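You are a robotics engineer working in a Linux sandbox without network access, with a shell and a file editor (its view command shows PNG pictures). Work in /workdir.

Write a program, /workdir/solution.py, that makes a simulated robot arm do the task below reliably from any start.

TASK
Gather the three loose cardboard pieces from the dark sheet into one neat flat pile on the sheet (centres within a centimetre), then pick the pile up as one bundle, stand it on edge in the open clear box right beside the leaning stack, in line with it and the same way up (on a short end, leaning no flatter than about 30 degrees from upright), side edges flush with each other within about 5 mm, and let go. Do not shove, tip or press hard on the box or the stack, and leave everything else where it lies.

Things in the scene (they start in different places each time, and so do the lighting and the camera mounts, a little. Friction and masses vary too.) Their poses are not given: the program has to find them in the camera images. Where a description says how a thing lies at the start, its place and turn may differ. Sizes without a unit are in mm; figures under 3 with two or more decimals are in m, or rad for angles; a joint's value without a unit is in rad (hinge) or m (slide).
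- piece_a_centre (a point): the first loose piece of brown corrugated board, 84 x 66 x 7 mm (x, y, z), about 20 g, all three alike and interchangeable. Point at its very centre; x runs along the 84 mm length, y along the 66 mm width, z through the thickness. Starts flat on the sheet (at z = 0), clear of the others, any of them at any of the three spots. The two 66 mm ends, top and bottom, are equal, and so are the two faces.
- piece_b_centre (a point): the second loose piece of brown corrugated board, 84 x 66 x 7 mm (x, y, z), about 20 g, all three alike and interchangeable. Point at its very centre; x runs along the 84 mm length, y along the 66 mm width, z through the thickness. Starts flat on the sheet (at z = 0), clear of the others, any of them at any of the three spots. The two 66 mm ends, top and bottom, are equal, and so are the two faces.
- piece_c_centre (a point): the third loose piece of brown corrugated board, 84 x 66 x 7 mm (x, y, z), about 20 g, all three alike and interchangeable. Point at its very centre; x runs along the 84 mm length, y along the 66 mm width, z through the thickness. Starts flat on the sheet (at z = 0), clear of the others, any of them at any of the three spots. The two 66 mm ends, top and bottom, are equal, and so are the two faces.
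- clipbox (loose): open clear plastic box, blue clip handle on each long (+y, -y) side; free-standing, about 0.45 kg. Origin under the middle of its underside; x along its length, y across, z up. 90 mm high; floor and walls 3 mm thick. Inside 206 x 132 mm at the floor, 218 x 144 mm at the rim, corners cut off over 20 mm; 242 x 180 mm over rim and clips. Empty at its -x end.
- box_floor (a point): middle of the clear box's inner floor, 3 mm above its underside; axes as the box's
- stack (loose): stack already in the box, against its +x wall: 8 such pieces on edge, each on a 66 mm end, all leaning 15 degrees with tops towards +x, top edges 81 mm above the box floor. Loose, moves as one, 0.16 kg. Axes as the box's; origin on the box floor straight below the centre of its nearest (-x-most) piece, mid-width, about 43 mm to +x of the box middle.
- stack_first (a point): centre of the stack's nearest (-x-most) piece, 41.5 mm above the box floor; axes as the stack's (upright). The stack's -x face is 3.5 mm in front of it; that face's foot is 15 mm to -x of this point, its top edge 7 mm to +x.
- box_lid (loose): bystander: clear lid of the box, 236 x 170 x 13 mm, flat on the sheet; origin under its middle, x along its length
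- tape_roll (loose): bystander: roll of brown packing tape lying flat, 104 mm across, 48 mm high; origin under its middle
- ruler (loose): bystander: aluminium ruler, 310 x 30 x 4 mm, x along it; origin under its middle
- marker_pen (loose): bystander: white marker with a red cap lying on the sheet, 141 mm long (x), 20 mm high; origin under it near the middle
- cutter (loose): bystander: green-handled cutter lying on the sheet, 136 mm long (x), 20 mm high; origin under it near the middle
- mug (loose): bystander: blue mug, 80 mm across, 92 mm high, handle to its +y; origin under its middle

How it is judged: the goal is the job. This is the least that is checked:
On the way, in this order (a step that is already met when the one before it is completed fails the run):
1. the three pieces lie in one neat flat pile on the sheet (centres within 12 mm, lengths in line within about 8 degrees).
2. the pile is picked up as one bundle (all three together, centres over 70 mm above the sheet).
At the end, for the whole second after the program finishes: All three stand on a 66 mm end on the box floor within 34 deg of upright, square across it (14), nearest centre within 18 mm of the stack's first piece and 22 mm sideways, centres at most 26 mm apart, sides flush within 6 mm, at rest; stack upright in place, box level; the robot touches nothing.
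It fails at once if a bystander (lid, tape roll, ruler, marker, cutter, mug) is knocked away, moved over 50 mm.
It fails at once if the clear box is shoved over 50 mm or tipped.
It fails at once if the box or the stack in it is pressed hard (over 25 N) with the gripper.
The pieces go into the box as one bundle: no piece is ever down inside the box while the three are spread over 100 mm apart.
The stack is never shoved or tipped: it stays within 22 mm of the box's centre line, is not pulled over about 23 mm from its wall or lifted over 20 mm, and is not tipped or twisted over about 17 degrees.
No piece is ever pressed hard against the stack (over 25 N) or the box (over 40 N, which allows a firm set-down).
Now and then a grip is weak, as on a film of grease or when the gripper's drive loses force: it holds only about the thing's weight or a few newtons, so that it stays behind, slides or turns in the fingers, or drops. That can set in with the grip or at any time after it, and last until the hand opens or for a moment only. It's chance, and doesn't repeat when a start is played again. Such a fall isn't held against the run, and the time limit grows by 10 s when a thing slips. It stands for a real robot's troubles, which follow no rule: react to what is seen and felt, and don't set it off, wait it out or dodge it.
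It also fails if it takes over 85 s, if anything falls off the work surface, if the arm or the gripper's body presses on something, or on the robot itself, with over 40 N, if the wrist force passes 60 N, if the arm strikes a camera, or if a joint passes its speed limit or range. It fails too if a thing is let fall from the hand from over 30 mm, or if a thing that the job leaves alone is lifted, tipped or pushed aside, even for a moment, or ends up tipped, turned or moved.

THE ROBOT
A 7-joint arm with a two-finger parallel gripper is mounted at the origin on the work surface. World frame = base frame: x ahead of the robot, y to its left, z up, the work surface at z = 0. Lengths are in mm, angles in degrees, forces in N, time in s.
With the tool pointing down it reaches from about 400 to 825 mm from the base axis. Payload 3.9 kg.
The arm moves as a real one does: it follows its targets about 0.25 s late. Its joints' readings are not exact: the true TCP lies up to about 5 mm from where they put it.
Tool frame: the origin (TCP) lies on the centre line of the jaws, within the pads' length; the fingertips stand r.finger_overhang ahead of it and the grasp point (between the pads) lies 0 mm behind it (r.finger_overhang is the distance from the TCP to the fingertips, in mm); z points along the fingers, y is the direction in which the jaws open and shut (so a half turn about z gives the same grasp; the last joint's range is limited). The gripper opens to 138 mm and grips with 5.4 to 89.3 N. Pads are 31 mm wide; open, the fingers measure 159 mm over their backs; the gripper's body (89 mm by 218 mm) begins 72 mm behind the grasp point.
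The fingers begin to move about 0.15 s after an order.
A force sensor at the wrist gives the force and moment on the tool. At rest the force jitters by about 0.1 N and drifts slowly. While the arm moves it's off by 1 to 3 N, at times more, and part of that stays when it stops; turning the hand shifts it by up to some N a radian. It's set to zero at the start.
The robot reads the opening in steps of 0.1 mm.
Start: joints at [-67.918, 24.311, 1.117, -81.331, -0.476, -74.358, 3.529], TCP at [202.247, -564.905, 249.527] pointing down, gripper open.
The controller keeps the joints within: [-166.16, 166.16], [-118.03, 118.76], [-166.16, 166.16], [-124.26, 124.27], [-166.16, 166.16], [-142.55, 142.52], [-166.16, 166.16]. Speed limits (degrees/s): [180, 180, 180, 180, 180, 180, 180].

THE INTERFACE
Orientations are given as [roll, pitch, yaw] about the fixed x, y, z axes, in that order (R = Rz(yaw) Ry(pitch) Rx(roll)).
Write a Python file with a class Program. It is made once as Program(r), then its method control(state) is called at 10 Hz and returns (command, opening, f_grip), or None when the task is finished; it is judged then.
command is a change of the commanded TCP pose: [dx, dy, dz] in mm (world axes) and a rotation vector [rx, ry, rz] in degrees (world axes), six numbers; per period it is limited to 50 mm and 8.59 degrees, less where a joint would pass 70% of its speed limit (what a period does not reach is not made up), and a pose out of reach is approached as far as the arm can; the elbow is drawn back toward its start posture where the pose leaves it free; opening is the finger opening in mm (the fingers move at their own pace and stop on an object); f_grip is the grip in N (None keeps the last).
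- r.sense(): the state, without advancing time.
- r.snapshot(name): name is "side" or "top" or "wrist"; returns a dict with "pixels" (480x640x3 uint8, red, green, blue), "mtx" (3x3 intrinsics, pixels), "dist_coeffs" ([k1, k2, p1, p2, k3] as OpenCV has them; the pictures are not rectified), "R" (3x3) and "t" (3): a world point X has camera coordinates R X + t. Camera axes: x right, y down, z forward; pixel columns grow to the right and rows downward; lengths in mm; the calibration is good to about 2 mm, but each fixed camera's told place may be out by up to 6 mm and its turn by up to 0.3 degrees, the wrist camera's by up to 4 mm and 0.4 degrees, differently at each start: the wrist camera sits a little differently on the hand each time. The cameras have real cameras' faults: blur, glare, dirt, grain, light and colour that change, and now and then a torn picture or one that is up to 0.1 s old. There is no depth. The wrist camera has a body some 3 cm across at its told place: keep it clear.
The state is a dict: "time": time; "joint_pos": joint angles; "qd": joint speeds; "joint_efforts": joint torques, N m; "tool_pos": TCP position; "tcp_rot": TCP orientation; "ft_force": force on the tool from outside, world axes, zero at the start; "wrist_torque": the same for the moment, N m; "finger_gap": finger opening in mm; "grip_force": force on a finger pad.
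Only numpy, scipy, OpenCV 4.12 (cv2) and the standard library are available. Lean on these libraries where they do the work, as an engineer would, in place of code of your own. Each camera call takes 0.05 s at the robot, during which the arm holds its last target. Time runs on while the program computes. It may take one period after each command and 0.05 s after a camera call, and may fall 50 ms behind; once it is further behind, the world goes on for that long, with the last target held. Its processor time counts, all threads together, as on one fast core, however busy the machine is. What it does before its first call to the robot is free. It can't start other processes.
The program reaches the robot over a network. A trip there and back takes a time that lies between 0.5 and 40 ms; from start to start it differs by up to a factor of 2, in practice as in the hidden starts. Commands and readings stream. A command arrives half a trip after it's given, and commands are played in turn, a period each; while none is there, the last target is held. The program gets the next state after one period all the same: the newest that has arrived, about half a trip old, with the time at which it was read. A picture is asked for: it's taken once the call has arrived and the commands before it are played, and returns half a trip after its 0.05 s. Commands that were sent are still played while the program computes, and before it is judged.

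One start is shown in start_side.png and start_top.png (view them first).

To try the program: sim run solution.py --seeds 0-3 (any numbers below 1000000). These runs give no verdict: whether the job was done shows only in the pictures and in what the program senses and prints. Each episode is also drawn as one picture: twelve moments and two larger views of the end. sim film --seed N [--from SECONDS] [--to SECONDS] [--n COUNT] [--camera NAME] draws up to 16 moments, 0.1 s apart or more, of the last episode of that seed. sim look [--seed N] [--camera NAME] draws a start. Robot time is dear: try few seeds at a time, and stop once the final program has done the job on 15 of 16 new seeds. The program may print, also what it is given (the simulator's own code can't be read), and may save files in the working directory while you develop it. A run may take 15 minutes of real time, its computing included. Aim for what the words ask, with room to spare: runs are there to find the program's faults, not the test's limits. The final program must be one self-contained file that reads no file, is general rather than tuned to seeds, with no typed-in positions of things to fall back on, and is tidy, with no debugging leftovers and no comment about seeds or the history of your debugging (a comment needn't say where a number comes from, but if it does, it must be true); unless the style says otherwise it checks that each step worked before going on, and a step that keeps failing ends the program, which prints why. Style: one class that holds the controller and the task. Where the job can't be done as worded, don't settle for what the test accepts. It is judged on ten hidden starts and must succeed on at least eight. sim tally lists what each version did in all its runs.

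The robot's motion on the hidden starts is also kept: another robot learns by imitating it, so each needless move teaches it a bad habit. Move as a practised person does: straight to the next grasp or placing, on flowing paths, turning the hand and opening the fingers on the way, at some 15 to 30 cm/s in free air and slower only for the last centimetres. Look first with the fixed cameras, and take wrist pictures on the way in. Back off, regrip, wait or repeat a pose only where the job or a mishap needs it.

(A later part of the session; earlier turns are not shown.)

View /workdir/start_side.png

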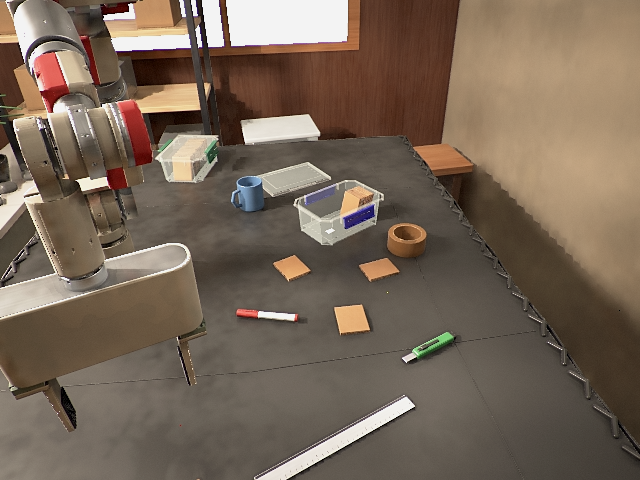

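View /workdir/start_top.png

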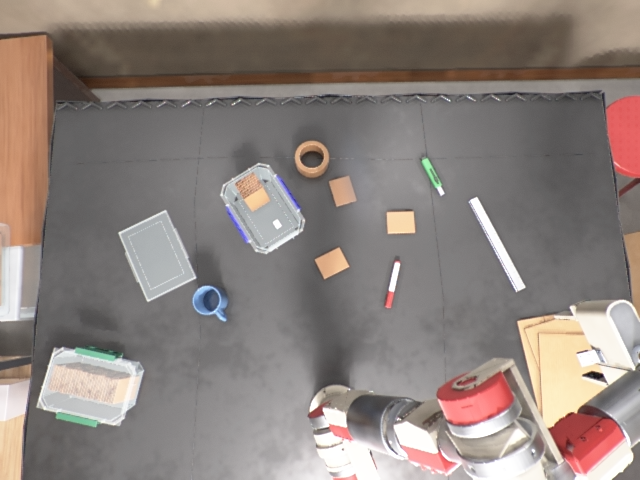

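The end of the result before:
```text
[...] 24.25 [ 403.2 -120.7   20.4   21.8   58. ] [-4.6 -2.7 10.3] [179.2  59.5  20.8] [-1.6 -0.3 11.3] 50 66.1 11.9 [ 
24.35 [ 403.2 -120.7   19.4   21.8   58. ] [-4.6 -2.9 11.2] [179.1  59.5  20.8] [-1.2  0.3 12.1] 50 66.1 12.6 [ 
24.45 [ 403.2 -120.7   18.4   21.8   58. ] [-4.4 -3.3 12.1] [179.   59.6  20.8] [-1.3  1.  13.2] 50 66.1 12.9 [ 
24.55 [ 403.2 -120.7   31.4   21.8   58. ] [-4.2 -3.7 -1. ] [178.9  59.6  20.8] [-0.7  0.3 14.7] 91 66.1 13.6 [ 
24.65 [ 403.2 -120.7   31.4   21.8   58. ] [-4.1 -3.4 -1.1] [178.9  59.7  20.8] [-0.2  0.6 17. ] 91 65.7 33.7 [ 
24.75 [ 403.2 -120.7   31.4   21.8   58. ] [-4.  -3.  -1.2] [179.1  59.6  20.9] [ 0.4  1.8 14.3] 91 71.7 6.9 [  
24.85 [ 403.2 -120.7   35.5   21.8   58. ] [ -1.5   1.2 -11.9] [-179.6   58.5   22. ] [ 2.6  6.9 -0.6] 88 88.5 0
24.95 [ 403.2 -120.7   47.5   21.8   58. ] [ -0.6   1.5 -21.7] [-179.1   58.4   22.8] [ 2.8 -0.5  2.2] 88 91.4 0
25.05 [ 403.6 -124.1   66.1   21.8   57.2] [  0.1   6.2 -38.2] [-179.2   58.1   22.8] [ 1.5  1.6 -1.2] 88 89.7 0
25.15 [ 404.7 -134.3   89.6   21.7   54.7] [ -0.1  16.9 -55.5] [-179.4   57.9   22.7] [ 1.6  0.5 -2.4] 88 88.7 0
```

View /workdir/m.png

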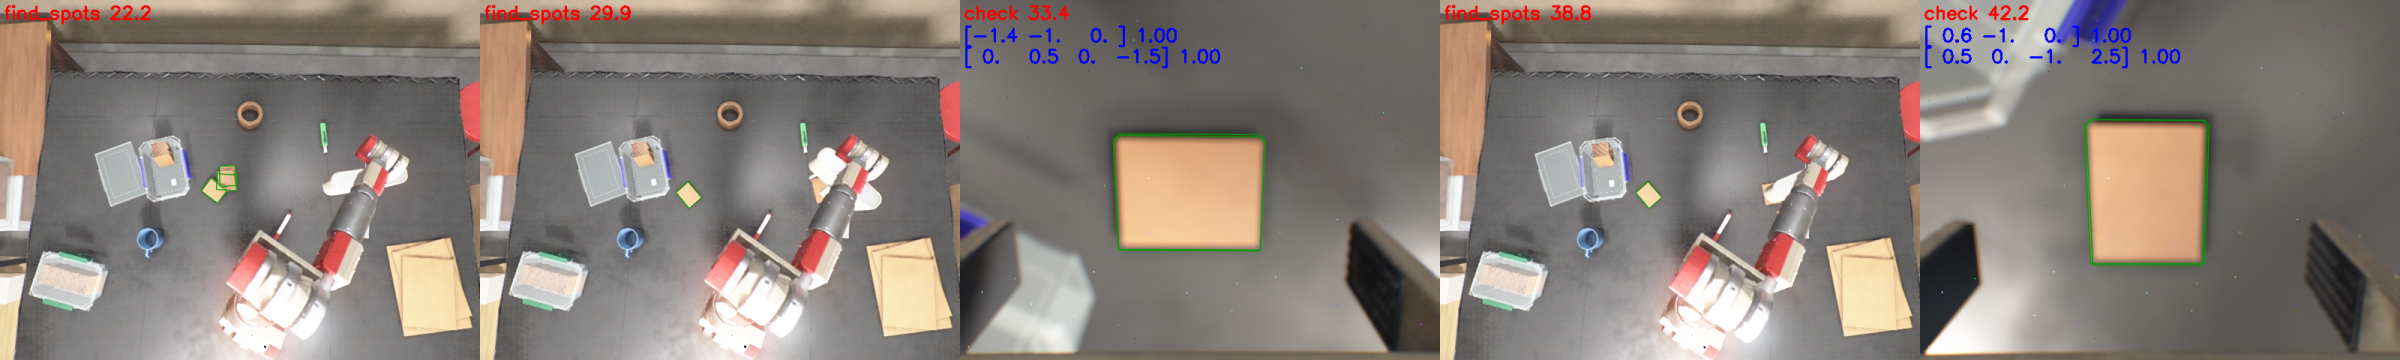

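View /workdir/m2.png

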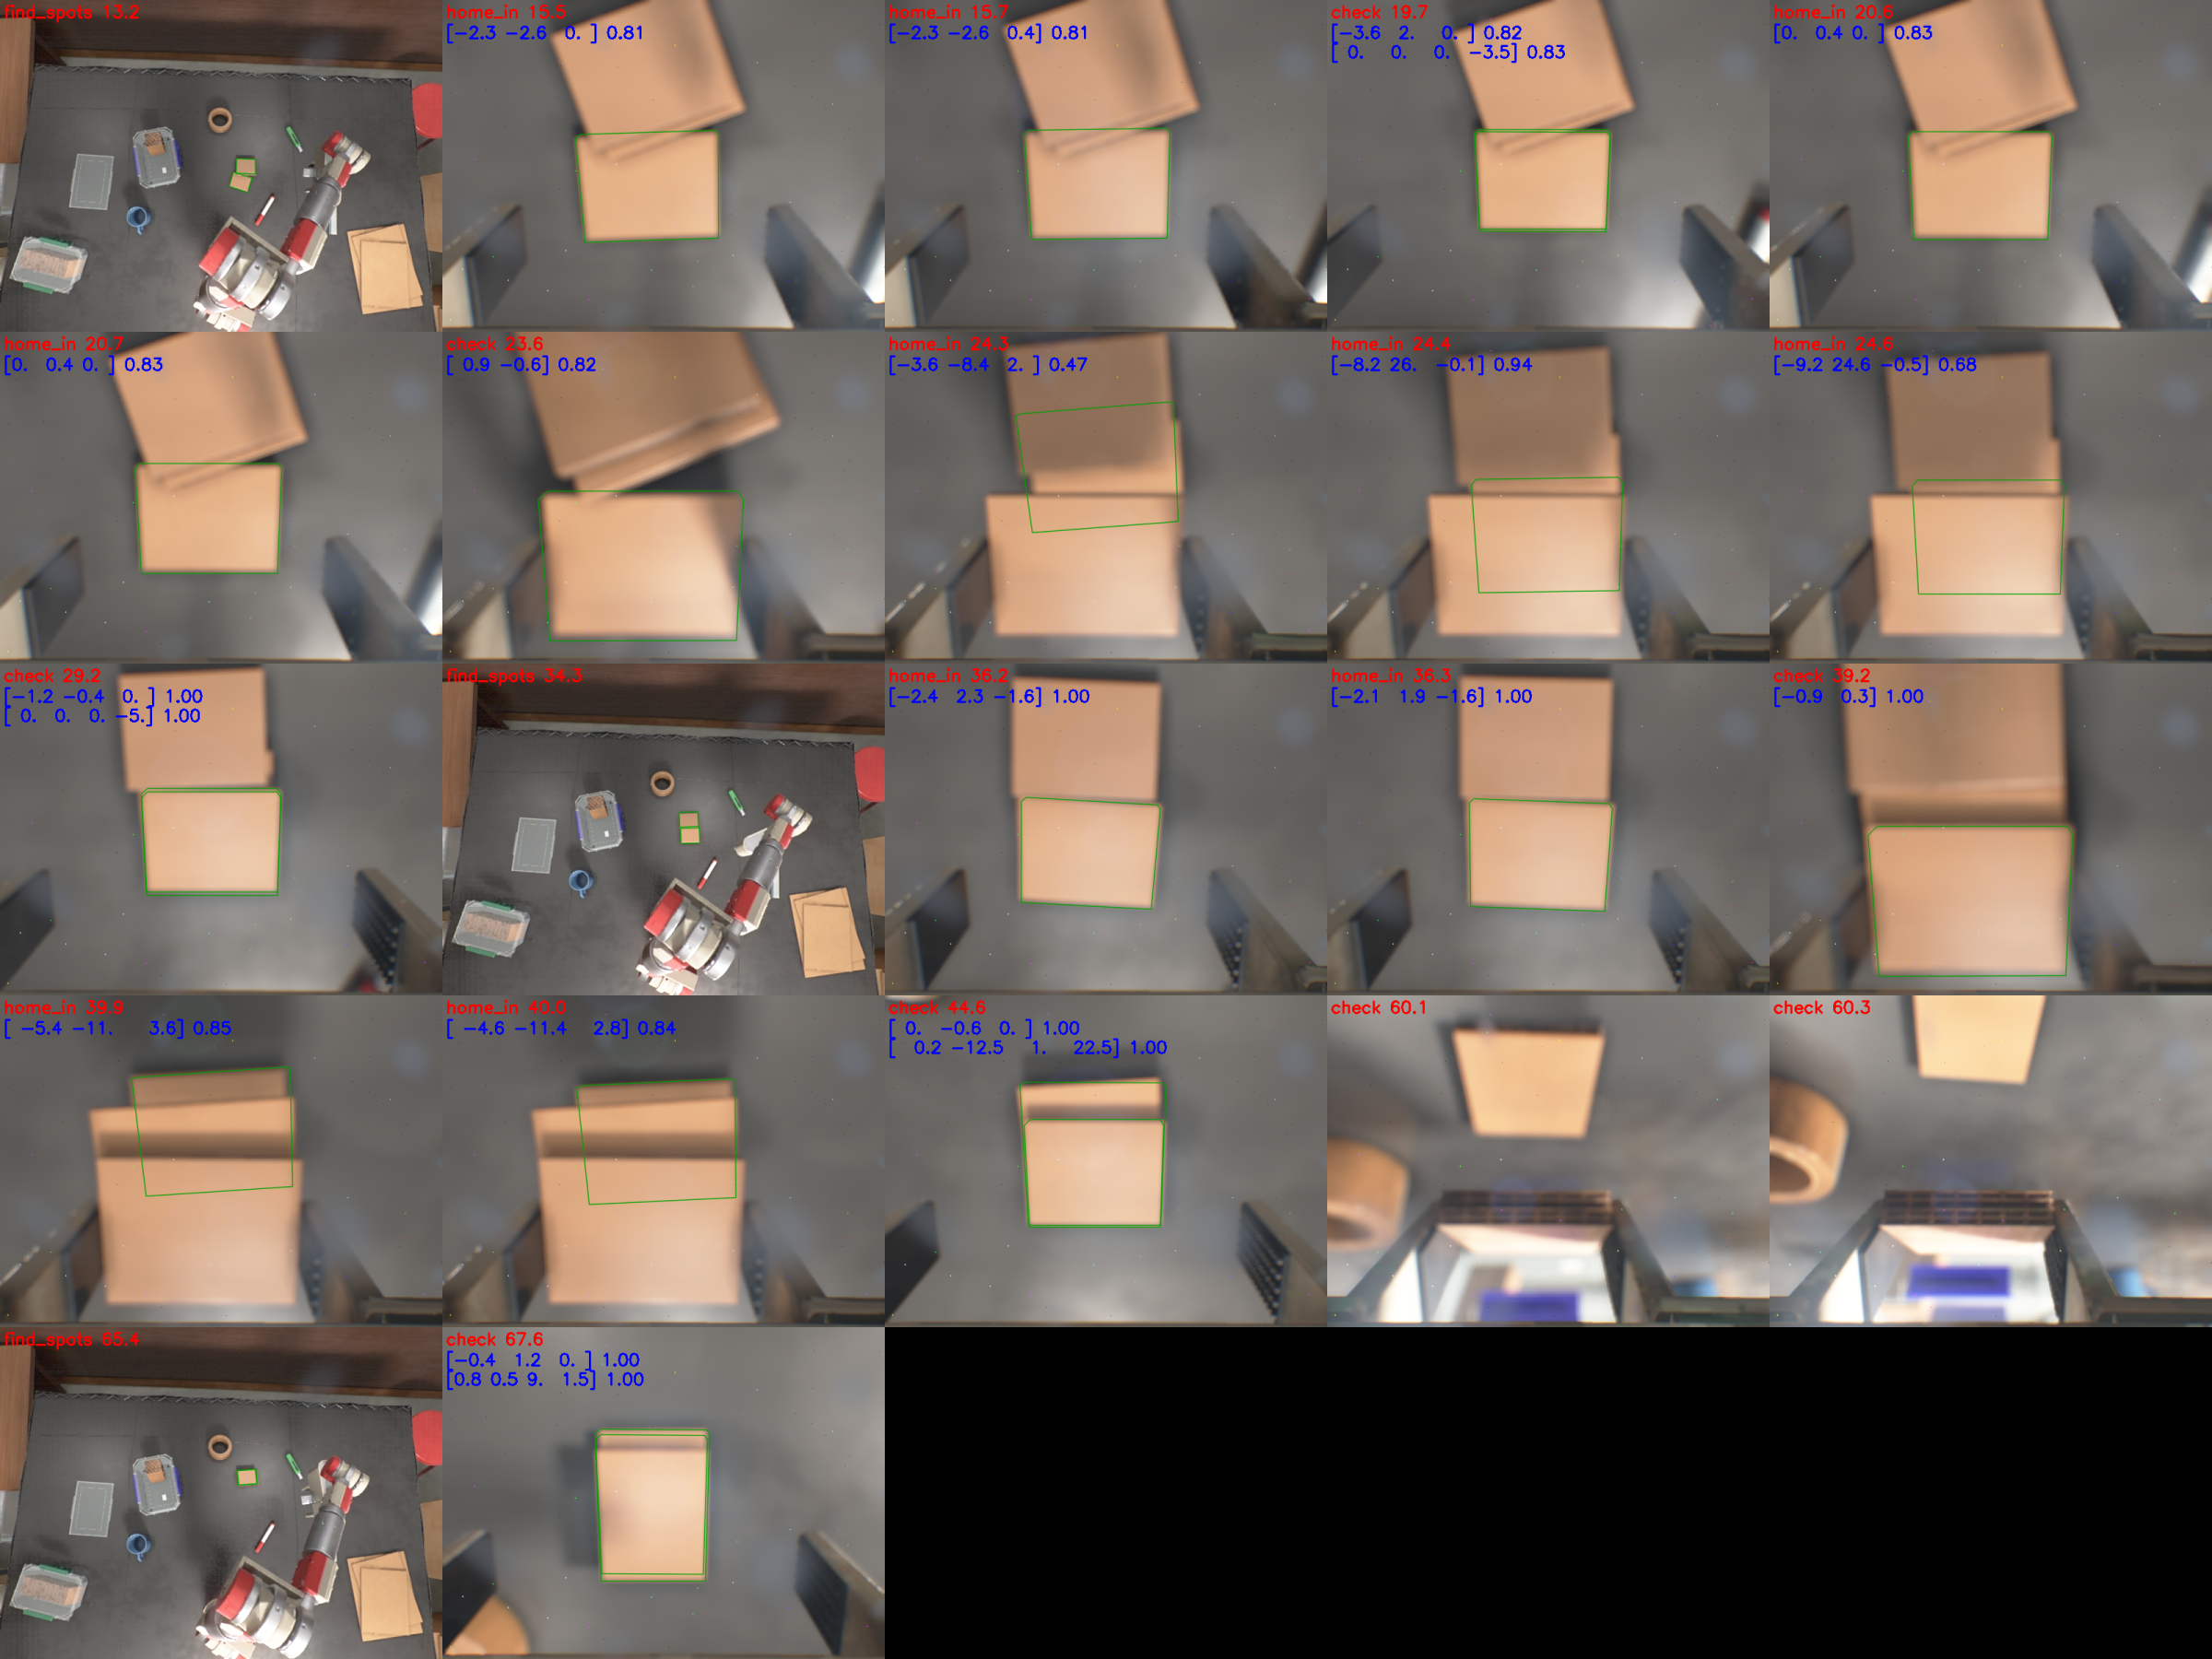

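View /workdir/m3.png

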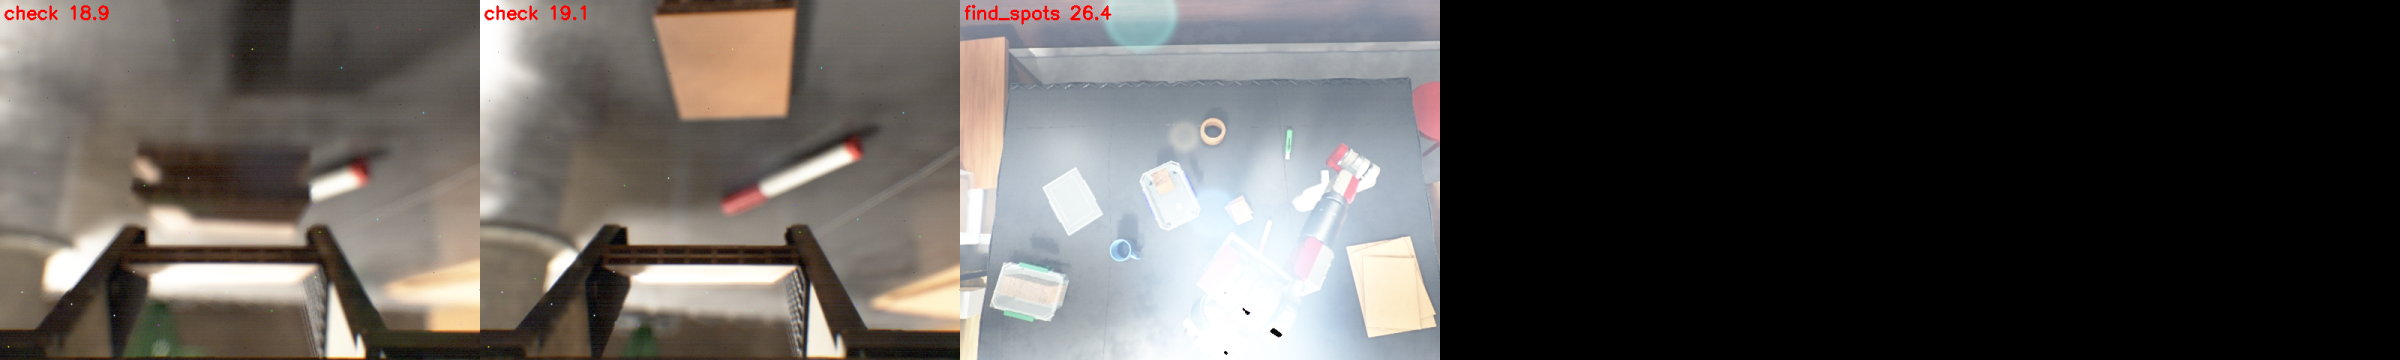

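```bash
cd /workdir; python3 -m dev.grip 3169; python3 -m dev.tr 3169 59 60.2 | cut -c1-115;  python3 -m dev.tr 3169 17.5 18.6 | cut -c1-115; sed -n '/---- planning/,$p' solution.py
```

```text
data/r3169.pkl grip min 0.0 at 11.0 gap 65.47200000000001 84.19600000000001
59.03 [ 599.6 -112.2   19.3  -83.1   48. ] [ 0.1 -0.2 -1.1] [-180.    48.2  -83.2] [ 0.4 -0.8  7.5] 50 92.1 4.4 [-3
59.13 [ 599.6 -112.2   19.3  -83.1   48. ] [-1.1 -0.2 -1.1] [179.9  48.3 -83.2] [-2.5 -1.4  7. ] 50 87.7 4.1 [-34.3
59.23 [ 599.6 -112.2   19.3  -83.1   48. ] [-0.7  0.2 -1.1] [179.9  48.3 -83.2] [-1.5 -0.8  7.4] 50 66.0 25.9 [-34.
59.33 [ 599.6 -112.2   19.3  -83.1   48. ] [-0.7  0.2 -1.1] [179.9  48.4 -83.3] [-0.5 -0.9  7.4] 50 66.0 25.4 [-34.
59.43 [ 599.6 -112.2   23.1  -83.1   48. ] [-0.7  0.2 -4.9] [179.8  48.4 -83.3] [-0.1 -1.2  8.1] 50 66.0 25.4 [-34.
59.53 [ 599.6 -112.2   34.2  -83.1   48. ] [ -0.7   0.1 -16. ] [179.8  48.4 -83.3] [-0.2 -1.3  8.7] 50 66.0 25.4 [-
59.63 [ 599.4 -110.9   51.7  -82.8   47.7] [ -0.5  -1.2 -33.5] [179.8  48.4 -83.3] [ 0.4 -1.5  8. ] 50 66.0 25.4 [-
59.73 [ 598.9 -106.8   74.2  -81.8   47. ] [ -0.3  -5.5 -55.7] [179.8  48.3 -83.2] [ 1.   0.5 -2.2] 50 66.0 24.9 [-
59.83 [ 597.9 -100.    99.9  -80.2   45.7] [  0.1 -12.4 -73.7] [179.6  48.1 -83.4] [-0.7  0.3 -3.1] 50 66.0 24.9 [-
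59.93 [596.6 -90.7 126.6 -78.   44. ] [  1.2 -20.7 -83. ] [179.6  47.8 -83.1] [ 0.2 -0.1 -1.5] 50 65.8 25.0 [-35.4 
60.03 [595.  -79.  152.2 -75.3  41.8] [  1.9 -29.6 -87.4] [179.6  47.1 -82.2] [ 0.6 -1.2 -2.7] 50 65.8 25.0 [-35.1 
60.13 [593.  -64.9 174.7 -72.   39.2] [  1.8 -36.9 -86.9] [179.5  46.2 -80.9] [ 1.3 -0.6 -1.4] 50 65.8 25.0 [-34.3 
17.51 [455.9 -72.8   8.6 -15.9   0. ] [0.1 0.  3.6] [-180.    -0.   -15.9] [ 1.7 -0.3  0.2] 110 110.0 0.0 [  -5.6  
17.61 [455.9 -72.8  12.5 -15.9   0. ] [ 0.1  0.  -1. ] [180.    0.  -15.9] [1.7 0.3 4.7] 50 110.0 2.2 [  -5.5   27.
17.71 [455.9 -72.8  12.5 -15.9   0. ] [ 0.1  0.  -1.1] [180.    0.  -15.9] [ 1.6  1.7 14.9] 50 110.0 7.6 [  -5.3   
17.81 [455.9 -72.8  12.5 -15.9   0. ] [-0.1 -0.5 -1.1] [180.  -0. -16.] [ 1.5 -0.6 12.6] 50 105.6 6.5 [  -5.2   27.
17.91 [455.9 -72.8  12.5 -15.9   0. ] [-0.5 -1.8 -1.1] [180.   -0.1 -16.2] [ 1.  -1.5 11.4] 50 83.8 29.7 [  -5.2   
18.01 [455.9 -72.8  12.5 -15.9   0. ] [-0.5 -1.9 -1.1] [180.   -0.1 -16.2] [2.1 0.1 9.7] 50 83.8 28.6 [  -5.1   27.
18.11 [455.9 -72.8  21.1 -15.9   0. ] [-0.5 -1.9 -9.7] [180.   -0.1 -16.1] [ 3.3 -0.6  7.4] 50 83.7 28.5 [  -5.    
18.21 [455.9 -72.8  42.  -15.9   0. ] [ -1.3  -1.7 -30.5] [180.   -0.1 -16.1] [ 2.6 -0.3  6.6] 50 83.9 4.2 [  -4.8 
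18.31 [458.6 -73.8  62.8 -15.1   0. ] [ -6.4  -0.3 -51.3] [179.9   0.3 -16.1] [ 3.1 -0.8  3.3] 50 84.1 1.7 [  -4.7 
18.41 [466.3 -76.6  71.5 -12.9   0. ] [-20.3   3.2 -54.1] [179.8   1.3 -16.1] [-1.4  0.3  0.1] 50 83.9 0.0 [  -4.6 
18.51 [466.3 -76.6  75.8 -12.9   0. ] [-15.8   2.2 -43.4] [179.8   0.8 -15.9] [ 1.  -0.5  0.3] 138 63.6 0.0 [  -4.6
    # ---------------------------------------------------------------- planning

    def around(self, spots, i):
        """Points on all that lies around one of the spots, the other spots included."""
        points = [self.obstacles]
        grid = np.stack(np.meshgrid(*[np.linspace(-0.5, 0.5, 9)] * 2, [1]), -1).reshape(-1, 3)
        for other in spots[:i] + spots[i + 1:]:
            face = self.apply(self.frame(*other[:2], 0, other[2]), grid * [*other[4:], THICK])
            local = self.apply(np.linalg.inv(self.frame(*spots[i][:2], 0, spots[i][2])), face)
            points.append(face[(np.abs(local[:, :2]) > spots[i][4:] / 2 + 2).any(1)])
        return np.vstack(points)

    @staticmethod
    def span(spot, turn):
        """The size of a spot between the fingers."""
        return spot[4] if turn % 180 else spot[5]

    def plan(self, spots):
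        """The first step of the quickest clear way to gather the spots and grip the pile:
        (source, its turn, target, its turn, tilt), or (pile, turn) when one spot is left."""
        @functools.cache
        def stance(i, turn, tilt):
            final = tilt == self.bundle_tilt
            pose = self.grasp_pose(spots[i], turn, tilt, BUNDLE_SHIFT * final)
            room = self.clearance(pose, self.span(spots[i], turn) + 2 * PLAYS[1],
                                  self.obstacles if final else self.around(spots, i))
            return pose, (max(0, 18 - room) ** 2 + 15 * self.strain(pose)
                          + 5 * bool(turn % 180) + 20 * (0 < tilt < self.bundle_tilt))

        def step(a, b):
            change = b - a
            stays = np.hypot(*change[:2]) < 20 and abs(change[3]) < 10
            return 0 if stays else 12 + self.periods(change)

        @functools.cache
        def cheapest(left, last):
            here = stance(*last)[0] if last else self.goal
            options = []
            if len(left) == 1:
                for turn in (0, 180):
                    pose, cost = stance(left[0], turn, self.bundle_tilt)
                    cost += step(here, pose) + step(pose, self.standing_pose(self.usual_grip()))
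                    options.append((cost, (left[0], turn)))
            for (i, j), turn, flip, tilt in itertools.product(
                    itertools.permutations(left, 2), (0, 90, 180, 270), (0, 180), (0, 20)):
                target = (j, (turn + flip) % 360, tilt)
                (a, cost_a), (b, cost_b) = stance(i, turn, tilt), stance(*target)
                rest = cheapest(tuple(k for k in left if k != i), target)[0]
                options.append((step(here, a) + cost_a + step(a, b) + cost_b + rest,
                                (i, turn, *target)))
            return min(options)

        return cheapest(tuple(range(len(spots))), None)[1]

    def choose_bundle_grip(self):
        """A box near the base needs a more upright hand: tilt the grip, then lean the bundle."""
        for tilt in range(BUNDLE_TILTS[0], BUNDLE_TILTS[1] + 10):
            self.bundle_tilt = min(tilt, BUNDLE_TILTS[1])
            self.lean = LEAN + tilt - self.bundle_tilt
            if self.strain(self.standing_pose(self.usual_grip()) - [0, 0, 6, 0, 0]) == 0:
                return

    def usual_grip(self):
        """The bundle's frame in the tool frame when all goes well."""
        return np.linalg.inv(self.hand(
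            [BUNDLE_SHIFT, 0, self.tip_drop(self.bundle_tilt) + 1, 0, self.bundle_tilt]))

    @staticmethod
    def lean_for(gap):
        """The lean of a piece that rests on the stack with a gap at its foot."""
        return LEAN + np.degrees(np.arcsin(np.clip(gap * np.cos(np.radians(LEAN)) / LENGTH, -1, 1)))

    def leaning(self, stack, lean, gap, aside=0.0):
        """The frame of a bundle that stands on the box floor in front of the stack."""
        return stack @ self.frame(STACK_FOOT - gap, aside, pitch=lean - 90) @ self.frame(LENGTH / 2)

    def pose_for(self, bundle, grip):
        hand = bundle @ np.linalg.inv(grip)
        _, tilt, yaw = Rotation.from_matrix(hand[:3, :3]).as_euler("xyz", degrees=True)
        return np.r_[hand[:3, 3] + [0, 0, self.table or 0], yaw, tilt]

    def standing_pose(self, grip, stack=None):
        """The pose that stands a bundle, held by the given grip, beside the stack."""
        gap = FOOT_GAP + LENGTH * np.radians(self.lean - LEAN)
        return self.pose_for(self.leaning(self.stack if stack is None else stack, self.lean, gap), grip)

    def shift_map(self, spots, i, seen):
        """Adopt a wrist sighting of a spot; unless things have fallen, it corrects all the top
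        camera's places."""
        shift = (seen[:2] - spots[i][:2]) * (not self.disturbed)
        self.bias = self.bias + shift
        self.stack = self.frame(*shift) @ self.stack
        self.obstacles = self.obstacles + [*shift, 0]
        for spot in spots:
            spot[:2] += shift
        spots[i] = seen

    # ---------------------------------------------------------------- the task

    def home_in(self, look, aim, pose, margin):
        """At the end of a travel, sink to a margin above a pose, steering by wrist pictures.

        look(picture) returns a sighting or None; aim(sighting) returns the pose to head for.
        Pictures are taken until two agree, since one may be torn or late."""
        yield from self.finish_glides(but=1)
        self.glide_to(self.above(pose, margin), least=16 if self.disturbed else 9, delay=1)
        yield from self.wait(2)
        sighting = None
        for _ in range(4):
            new = look(self.take("wrist"))
            if new is not None:
                change = aim(new) - pose
                change[3] = self.wrap(change[3])
                self.glide(change)
                if sighting is not None and np.hypot(*change[:2]) < 2:
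                    return new
                sighting, pose = new, pose + change
            yield from self.wait(1)
        return sighting

    def check(self, look):
        """The first sighting in up to two wrist pictures, or None."""
        sighting = look(self.take("wrist"))
        if sighting is None:
            yield from self.wait(1)
            sighting = look(self.take("wrist"))
        return sighting

    def straddle(self, spots, i, turn, tilt=0.0, shift=0.0):
        """Bring the open fingers down onto the sheet on either side of a spot."""
        def aim(spot):
            return self.grasp_pose(spot, turn, tilt, shift)

        pose, width = aim(spots[i]), self.span(spots[i], turn)
        self.opening = min(WIDEST, width + 2 * self.play(pose, width, self.around(spots, i)))
        margin = 5 if self.table is None else 3
        change = pose - self.goal
        if np.hypot(*change[:2]) < 25 and abs(change[3]) < 10 and change[2] > -25:
            self.glide_to(self.above(pose, margin), least=4 + int(abs(change[4]) / 4))
        elif self.is_neat(spots[i]) and not shift:
            self.start_travel(self.above(pose, HOVER + 10))
            seen = yield from self.home_in(lambda p: self.sight_spot(p, spots[i], 14),
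                                           aim, pose, margin)
            if seen is None:
                raise InterruptedError("the piece is not where it was seen")
            self.shift_map(spots, i, seen)
        else:
            self.start_travel(self.above(pose, 40))
            yield from self.finish_glides(but=2)
            self.glide_to(self.above(pose, margin), least=14 if self.disturbed else 8)
        height = yield from self.touch_down(pose[2] - 8)
        if height is None:
            raise RuntimeError("the fingers do not find the sheet")
        if height > pose[2] + (6.5 if self.table is None else 5):
            raise InterruptedError("a finger has landed on something")
        self.table = height - self.tip_drop(tilt)

    def grasp(self, spots, i, turn, tilt, shift=0.0):
        """Grip all that lies at a spot; returns the grip."""
        yield from self.straddle(spots, i, turn, tilt, shift)
        gap = yield from self.close()
        if abs(gap - (LENGTH if turn % 180 else WIDTH)) > 4:
            raise InterruptedError(f"the fingers closed to an unexpected {gap:.0f} mm")
        position = self.state["tool_pos"]
        ahead = self.frame(yaw=self.goal[3])[:2, 0] @ (spots[i][:2] - position[:2])
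        grip = (np.linalg.inv(self.hand([0, 0, position[2], 0, tilt]))
                @ self.frame(ahead, -self.aside, self.table, turn % 180))
        self.load, self.source = self.apply(grip, self.slab(spots[i][3])), i
        return grip

    def move_spot(self, spots, i, turn, j, target_turn, tilt):
        """Lay what lies at one spot on another."""
        grip = yield from self.grasp(spots, i, turn, tilt)

        def aim(spot):
            pose = self.grasp_pose(spot, target_turn, tilt)
            pose[:2] += spot[:2] - (self.hand(pose) @ grip)[:2, 3]
            return pose

        periods = self.start_travel(self.behind(self.above(aim(spots[j]), HOVER), PEEK))
        yield from self.wait(min(7, periods // 2))
        seen = yield from self.check(lambda p: self.sight_flat_load(p, grip, spots[i][3]))
        if seen is not None:
            grip, self.aside = seen, seen[1, 3]
            self.load = self.apply(grip, self.slab(spots[i][3]))
        pose, rest = aim(spots[j]), spots[j][3] * THICK
        seen = yield from self.home_in(
            lambda p: self.sight_spot(p, spots[j], 16 if self.disturbed else 9), aim, pose, rest + 3)
        if seen is not None:
            self.shift_map(spots, j, seen)
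        height = yield from self.touch_down(pose[2] - 4)
        yield from self.wait(1)
        yield from self.let_go(self.play(pose, self.load_width))
        least, most = (THICK, 3 * THICK) if self.disturbed else (rest, rest)
        if height is None or not least - 4.5 < height - pose[2] < most + 4.5:
            raise InterruptedError("the load did not come down flat on its target")
        spots[j][3] = min(3, spots[i][3] + spots[j][3])
        spots[j][4:] = np.maximum(spots[i][4:], spots[j][4:])
        del spots[i]

    def carry_bundle(self, spots, turn):
        """Pick up the pile and bring it over the box; returns the grip."""
        grip = yield from self.grasp(spots, 0, turn, self.bundle_tilt, BUNDLE_SHIFT)
        start = self.goal.copy()
        self.start_travel(self.behind(self.above(self.standing_pose(grip), RIM + 15), 18))
        yield from self.wait(7)
        trouble = "the bundle has shifted in the fingers"
        if (yield from self.check(lambda p: self.sight_bundle(p, grip))) is not None:
            yield from self.finish_glides(but=4)
            seen = yield from self.check(lambda p: self.sight_bundle(p, grip))
            if seen is not None:
                yield from self.finish_glides(but=1)
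                if not all(self.loose_board(self.take("top", n)).any() for n in (1, 3)):
                    self.load = self.apply(seen, self.slab(3))
                    return seen
                trouble = "a piece has stayed on the sheet"
        yield from self.lay_back(start)
        raise InterruptedError(trouble)

    def set_down_bundle(self, grip):
        """Finish lowering the bundle, giving way to anything it meets early, and let go."""
        self.force = GENTLE
        floor = self.standing_pose(grip)[2]
        for _ in range(3):
            height = yield from self.touch_down(floor - 8)
            if height is None or height < floor + 25:
                break
            self.glide([0, 0, 4, 0, 0])
            yield from self.wait(self.glide_to(self.behind(self.goal, 9)) + 2)
            self.glide([0, 0, floor + 6 - self.goal[2], 0, 0], 15)
        yield from self.wait(1)
        yield from self.let_go(PLAYS[-1])

    def stand_bundle(self, spots, turn):
        grip = yield from self.carry_bundle(spots, turn)
        seen = yield from self.home_in(self.sight_stack, lambda s: self.standing_pose(grip, s),
                                       self.standing_pose(grip), 6)
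        if seen is not None:
            self.stack = seen
        yield from self.set_down_bundle(grip)

    def finish_in_box(self):
        """Withdraw and look at the bundle; stand it up again if it leans too flat or aside.

        Returns whether there is a bundle by the stack."""
        grip = self.usual_grip()
        for _ in range(3):
            view = self.behind(self.above(self.standing_pose(grip), 85), 25)
            yield from self.wait(self.glide_to(view, least=7) + 1)
            seen = yield from self.check(self.sight_placed_bundle)
            if seen is None:
                return False
            gap, aside = seen
            if self.lean_for(gap) < self.lean + 9 and abs(aside) < 9:
                return True
            print("The bundle does not stand well; standing it up again.")
            self.opening = WIDTH + 2 * PLAYS[1]
            pose = self.pose_for(self.leaning(self.stack, self.lean_for(gap), gap, aside), grip)
            self.glide_to(self.above(pose, 60), least=7)
            yield from self.finish_glides(but=2)
            yield from self.wait(self.glide_to(self.above(pose, 1), least=10) + 5)
            if abs((yield from self.close()) - WIDTH) > 4:
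                break
            self.load = self.apply(grip, self.slab(3))
            yield from self.wait(self.glide([0, 0, 22, 0, 0]) - 2)
            self.glide_to(self.above(self.standing_pose(grip), 16), least=10)
            yield from self.set_down_bundle(grip)
        raise RuntimeError("the bundle will not stand beside the stack")

    # ---------------------------------------------------------------- after a mishap

    def lay_back(self, start):
        """Lay the bundle flat near where it was taken up, drawing it along in a loose grip so
        that it pivots on its foot if it hangs."""
        def cost(pose):
            room = min(self.clearance(p, WIDTH + 2 * PLAYS[0], self.obstacles, self.load)
                       for p in (pose, self.behind(pose, 50)))
            return (max(0, 25 - room) ** 2 + 15 * self.strain(pose)
                    + np.hypot(*(pose - start)[:2]) / 10)

        self.halt()
        pose = min((start + [dx, dy, 0, 0, 0] for dx in range(-90, 91, 30)
                    for dy in range(-90, 91, 30)), key=cost)
        self.start_travel(self.behind(self.above(pose, 70), 75))
        yield from self.finish_glides()
        yield from self.wait(self.glide_to(self.above(pose, 3), least=14) // 4)
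        self.force = LOOSE
        yield from self.finish_glides(but=-2)
        yield from self.touch_down(pose[2] - 4)
        yield from self.let_go(PLAYS[0])

    def easiest_turn(self, spots, i, turns):
        def cost(turn):
            pose = self.grasp_pose(spots[i], turn)
            room = self.clearance(pose, self.span(spots[i], turn) + 2 * PLAYS[-1],
                                  self.around(spots, i))
            return abs(pose[3] - self.goal[3]) + 20 * max(0, 10 - room) + 10 * self.strain(pose)

        return min(turns, key=cost)

    def inspect(self, spots, i):
        """Look at a spot from above with the wrist camera; returns whether it was made out."""
        self.opening = WIDEST
        pose = self.grasp_pose(spots[i], self.easiest_turn(spots, i, (0, 90, 180, 270)))
        self.start_travel(self.above(pose, HOVER + 30))
        yield from self.finish_glides(but=-3)
        seen = yield from self.check(lambda p: self.sight_heap(p, spots[i]))
        if seen is not None:
            spots[i] = seen
        return seen is not None

    def take_stock(self, spots):
        """Find the pieces again: under the hand if the load has only stayed behind, or else
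        with the top camera, from which the arm has to move aside."""
        self.opening, self.force = max(self.state["finger_gap"], WIDTH + 2 * PLAYS[1]), FIRM
        source, self.source = self.source, None
        if source is not None and np.linalg.norm(self.state["tool_pos"] - [*spots[source][:2], 30]) < 45:
            if (yield from self.inspect(spots, source)):
                self.disturbed |= not self.is_neat(spots[source])
                return spots
        side = min(-35, min(self.bearing(p) for p in spots + [self.goal]) - 18)
        x, y, _ = self.apply(self.frame(yaw=side), [560, 0, 0])
        self.start_travel(np.array([x, y, 200, np.clip(self.goal[3], side - 60, side + 60), 0]))
        yield from self.finish_glides(but=-1)
        spots = self.find_spots()
        if not spots:
            raise RuntimeError("there are no pieces on the sheet, and no bundle by the stack")
        self.disturbed = len(spots) < 3 or any(
            np.hypot(*(a[:2] - b[:2])) < 110 for a, b in itertools.combinations(spots, 2))
        return spots

    @staticmethod
    def is_neat(spot):
        return (spot[4], spot[5]) == (LENGTH, WIDTH)

    def square_up(self, spots):
        """Push the last heap into a neat pile by closing the fingers across it, then along it."""
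        heap = spots[0]
        if heap[4:].max() > WIDEST - 8:
            raise InterruptedError("the heap is too wide for the fingers")
        for turns, size, axis in (((0, 180), 5, 1), ((90, 270), 4, 0)):
            if size == 5 and heap[5] < WIDTH + 12:
                continue
            yield from self.straddle(spots, 0, self.easiest_turn(spots, 0, turns))
            heap[size] = yield from self.close()
            direction = self.frame(yaw=heap[2])[:2, axis]
            heap[:2] += direction * (direction @ (self.state["tool_pos"][:2] - heap[:2]))
            yield from self.let_go(PLAYS[-1])
        if heap[5] > heap[4]:
            heap[2], heap[4], heap[5] = heap[2] + 90, heap[5], heap[4]
        if abs(heap[4] - LENGTH) > 4 or not -4 < heap[5] - WIDTH < 12:
            raise InterruptedError("the heap has not closed up into a pile")

    def run(self):
        spots = self.survey()
        self.choose_bundle_grip()
        for _ in range(TRIES):
            try:
                while len(spots) > 1:
                    yield from self.move_spot(spots, *self.plan(spots))
                if self.disturbed:
                    if not (yield from self.inspect(spots, 0)):
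                        spots[0][4:] = np.minimum(spots[0][4:] + 15, WIDEST - 10)
                    if not self.is_neat(spots[0]):
                        yield from self.square_up(spots)
                    self.disturbed = False
                yield from self.stand_bundle(spots, self.plan(spots)[1])
            except InterruptedError as mishap:
                print(f"Mishap: {mishap}.")
                self.halt()
            if self.in_box(self.goal) and (yield from self.finish_in_box()):
                print("The bundle stands beside the stack.")
                return
            spots = yield from self.take_stock(spots)
        raise RuntimeError(f"the job has gone wrong {TRIES} times")
```

```bash
cd /workdir; cat > dev/gaps.py <<'E'
from dev.u import *
import sys
for f in (sorted(glob.glob('data/r*.pkl')) if len(sys.argv)<2 else [f'data/r{i}.pkl' for i in sys.argv[1:]]):
    L,P=pickle.load(open(f,'rb'))
    for k in range(1,len(L)-9):
        if L[k][3] and not L[k-1][3]:
            print(f[5:-4],'%.1f tilt %2d'%(L[k][0]['time'],L[k][1][4]),' '.join('%.2f/%2.0f'%(l[0]['finger_gap'],l[0]['grip_force']) for l in L[k-2:k+9]),'yawerr %.1f'%(L[k][0]['tcp_rot'][2]-L[k][1][3]))
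E
python3 -m dev.gaps
```

```text
r1861 5.0 tilt  0 65.84/29 65.72/28 65.72/26 65.72/25 65.72/25 65.72/25 65.72/25 65.72/25 65.72/25 65.72/25 65.72/25 yawerr -0.2
r1861 10.1 tilt  0 65.84/28 65.84/28 65.84/28 65.84/28 65.84/27 65.84/25 65.84/25 65.84/25 65.84/25 65.84/25 65.84/25 yawerr -0.1
r1861 18.0 tilt  0 65.97/28 65.97/26 65.97/26 65.97/25 65.84/26 65.84/25 65.84/25 65.84/25 65.84/25 65.84/25 65.84/25 yawerr -0.1
r1861 27.2 tilt 48 66.09/25 65.97/27 65.97/27 65.97/27 65.97/27 65.97/25 65.97/25 65.97/25 65.97/25 65.97/25 65.97/25 yawerr -0.3
r1901 6.4 tilt 20 83.58/28 83.45/25 83.45/25 83.45/25 83.45/25 83.33/25 83.33/25 83.33/25 83.33/25 83.33/25 83.33/25 yawerr -0.0
r1901 12.4 tilt 20 83.82/27 83.82/25 83.82/25 83.82/26 83.82/26 83.82/25 83.82/25 83.82/25 83.82/25 83.82/25 83.82/25 yawerr -0.2
r1901 20.8 tilt 48 65.97/25 65.97/26 65.84/30 65.97/ 6 65.97/ 3 65.97/ 0 65.97/ 1 57.04/ 0 50.84/ 0 54.68/ 0 77.00/ 0 yawerr -0.2
r1901 31.9 tilt 48 66.34/25 66.22/25 66.22/25 66.22/25 66.22/25 66.22/25 66.22/25 66.22/25 66.22/25 66.22/25 66.22/25 yawerr -0.2
r3169 5.2 tilt  0 65.84/29 65.84/27 65.84/27 65.72/26 65.72/26 65.72/25 65.72/25 65.72/25 65.72/25 65.72/25 65.72/25 yawerr -0.3
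r3169 9.9 tilt  0 65.84/28 65.84/27 65.84/27 65.84/27 65.84/25 65.84/25 65.84/25 65.84/25 65.84/25 65.84/25 65.84/25 yawerr 0.1
r3169 18.1 tilt  0 83.82/30 83.82/29 83.70/29 83.95/ 4 84.07/ 2 83.95/ 0 63.61/ 0 51.71/ 0 54.93/ 0 77.75/ 0 104.41/ 0 yawerr -0.3
r3169 23.2 tilt  0 83.82/29 83.82/26 83.82/26 83.82/26 83.70/25 83.70/25 83.70/25 83.70/25 83.70/25 83.70/25 83.70/25 yawerr -0.1
r3169 38.8 tilt  0 84.44/27 84.20/29 84.20/30 84.20/30 84.20/25 84.20/25 84.20/25 84.20/25 84.20/25 84.20/25 84.20/25 yawerr -0.8
r3169 59.4 tilt 48 65.97/26 65.97/25 65.97/25 65.97/25 65.97/25 65.97/25 65.97/25 65.84/25 65.84/25 65.84/25 65.84/25 yawerr -0.2
r3169 76.3 tilt 48 66.71/ 3 65.97/25 65.97/25 65.97/25 65.97/25 65.84/25 65.84/25 65.84/25 65.84/25 65.84/25 65.84/25 yawerr -0.2
r4593 5.1 tilt  0 65.84/25 65.72/26 65.72/26 65.72/27 65.72/25 65.72/25 65.72/25 65.72/25 65.72/25 65.72/25 65.72/25 yawerr -0.3
r4593 11.9 tilt 20 65.84/25 65.84/25 65.84/25 65.84/26 65.84/25 65.84/25 65.84/25 65.84/25 65.84/25 65.84/25 65.84/25 yawerr -0.4
r4593 18.2 tilt 58 65.84/26 65.84/27 65.84/26 65.84/26 65.97/25 65.84/25 65.84/25 65.84/25 65.84/25 66.09/ 3 66.22/ 3 yawerr -0.4
r5617 4.8 tilt  0 65.84/29 65.72/26 65.72/27 65.72/25 65.72/25 65.72/25 65.72/25 65.72/25 65.72/25 65.72/25 65.72/25 yawerr -0.4
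r5617 9.9 tilt  0 65.97/27 65.84/28 65.84/27 65.84/27 65.84/25 65.84/25 65.84/25 65.84/25 65.84/25 65.84/25 65.84/25 yawerr -0.6
r5617 16.9 tilt 48 65.84/26 65.84/29 65.84/29 65.84/29 65.84/28 65.84/25 65.84/25 66.09/ 0 66.09/ 0 66.09/ 0 66.09/ 0 yawerr -0.4
r5617 25.1 tilt 20 65.60/28 65.47/25 65.47/25 65.47/25 65.47/25 65.35/25 65.35/25 65.35/25 65.35/25 65.35/25 65.35/25 yawerr -0.4
r5617 33.0 tilt 48 65.97/25 65.97/27 65.97/27 65.97/27 65.97/27 65.97/25 65.97/25 65.97/25 65.97/25 65.97/25 65.97/25 yawerr -0.2
r5877 4.4 tilt  0 65.84/26 65.84/27 65.72/27 65.72/28 65.72/25 65.72/25 65.72/25 65.72/25 65.72/25 65.72/25 65.72/25 yawerr -0.3
r5877 11.7 tilt  0 65.84/26 65.84/26 65.84/26 65.84/26 65.84/26 65.84/25 65.84/25 65.84/25 65.84/25 65.84/25 65.84/25 yawerr -0.4
r5877 18.8 tilt 48 66.22/25 66.22/26 66.22/26 66.22/26 66.22/25 66.09/25 66.09/25 66.09/25 66.09/25 66.09/25 66.09/25 yawerr -0.2
r5877 38.0 tilt 48 65.97/25 65.97/25 65.97/25 65.97/25 65.97/25 65.97/25 65.97/25 65.97/25 65.97/25 65.97/25 65.97/25 yawerr -0.3
r7459 6.0 tilt  0 83.82/27 83.82/26 83.82/26 83.82/26 83.82/25 83.82/25 83.82/25 83.82/25 83.82/25 83.82/25 83.82/25 yawerr -0.4
r7459 14.3 tilt  0 65.84/28 65.72/27 65.72/28 65.72/28 65.72/25 65.72/25 65.72/25 65.72/25 65.72/25 65.72/25 65.72/25 yawerr -0.5
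r7459 21.7 tilt 48 65.84/26 65.84/26 65.84/26 65.84/26 65.84/26 65.84/25 65.84/25 65.84/25 65.84/25 65.84/25 65.84/25 yawerr -0.2
r8805 6.1 tilt  0 83.82/26 83.70/27 83.70/28 83.70/28 83.70/25 83.70/25 83.70/25 83.70/25 83.70/25 83.70/25 83.70/25 yawerr -0.2
r8805 13.8 tilt  0 65.84/26 65.84/28 65.72/29 65.72/29 65.72/28 65.72/25 65.72/25 65.72/25 65.72/25 65.72/25 65.72/25 yawerr -0.1
r8805 21.0 tilt 48 65.97/25 65.97/25 65.97/25 65.97/25 65.97/25 65.97/25 65.97/25 65.97/25 65.97/25 65.97/25 65.97/25 yawerr -0.4
r8959 4.2 tilt  0 83.95/27 83.82/27 83.82/26 83.82/26 83.82/27 83.82/25 83.82/25 83.82/25 83.82/25 83.82/25 83.82/25 yawerr -0.2
r8959 10.5 tilt  0 83.95/26 83.95/27 83.95/27 83.95/26 83.95/25 83.95/25 83.95/25 83.95/25 83.95/25 83.95/25 83.95/25 yawerr -0.1
r8959 19.0 tilt 56 66.34/25 66.22/25 66.22/25 66.22/25 66.22/25 66.22/25 66.22/25 66.22/25 66.22/25 66.22/25 66.22/25 yawerr -0.3
r9488 4.9 tilt  0 65.84/28 65.84/27 65.84/28 65.72/29 65.72/25 65.72/25 65.72/25 65.72/25 65.72/25 65.72/25 65.72/25 yawerr -0.3
r9488 10.2 tilt  0 65.97/26 65.84/26 65.84/26 65.84/27 65.84/27 65.84/25 65.84/25 65.84/25 65.84/25 65.84/25 65.84/25 yawerr -0.1
r9488 17.2 tilt 48 65.84/26 65.84/28 65.84/26 65.84/26 65.84/26 65.84/25 65.84/25 65.84/25 65.84/25 65.84/25 65.84/25 yawerr -0.1
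```

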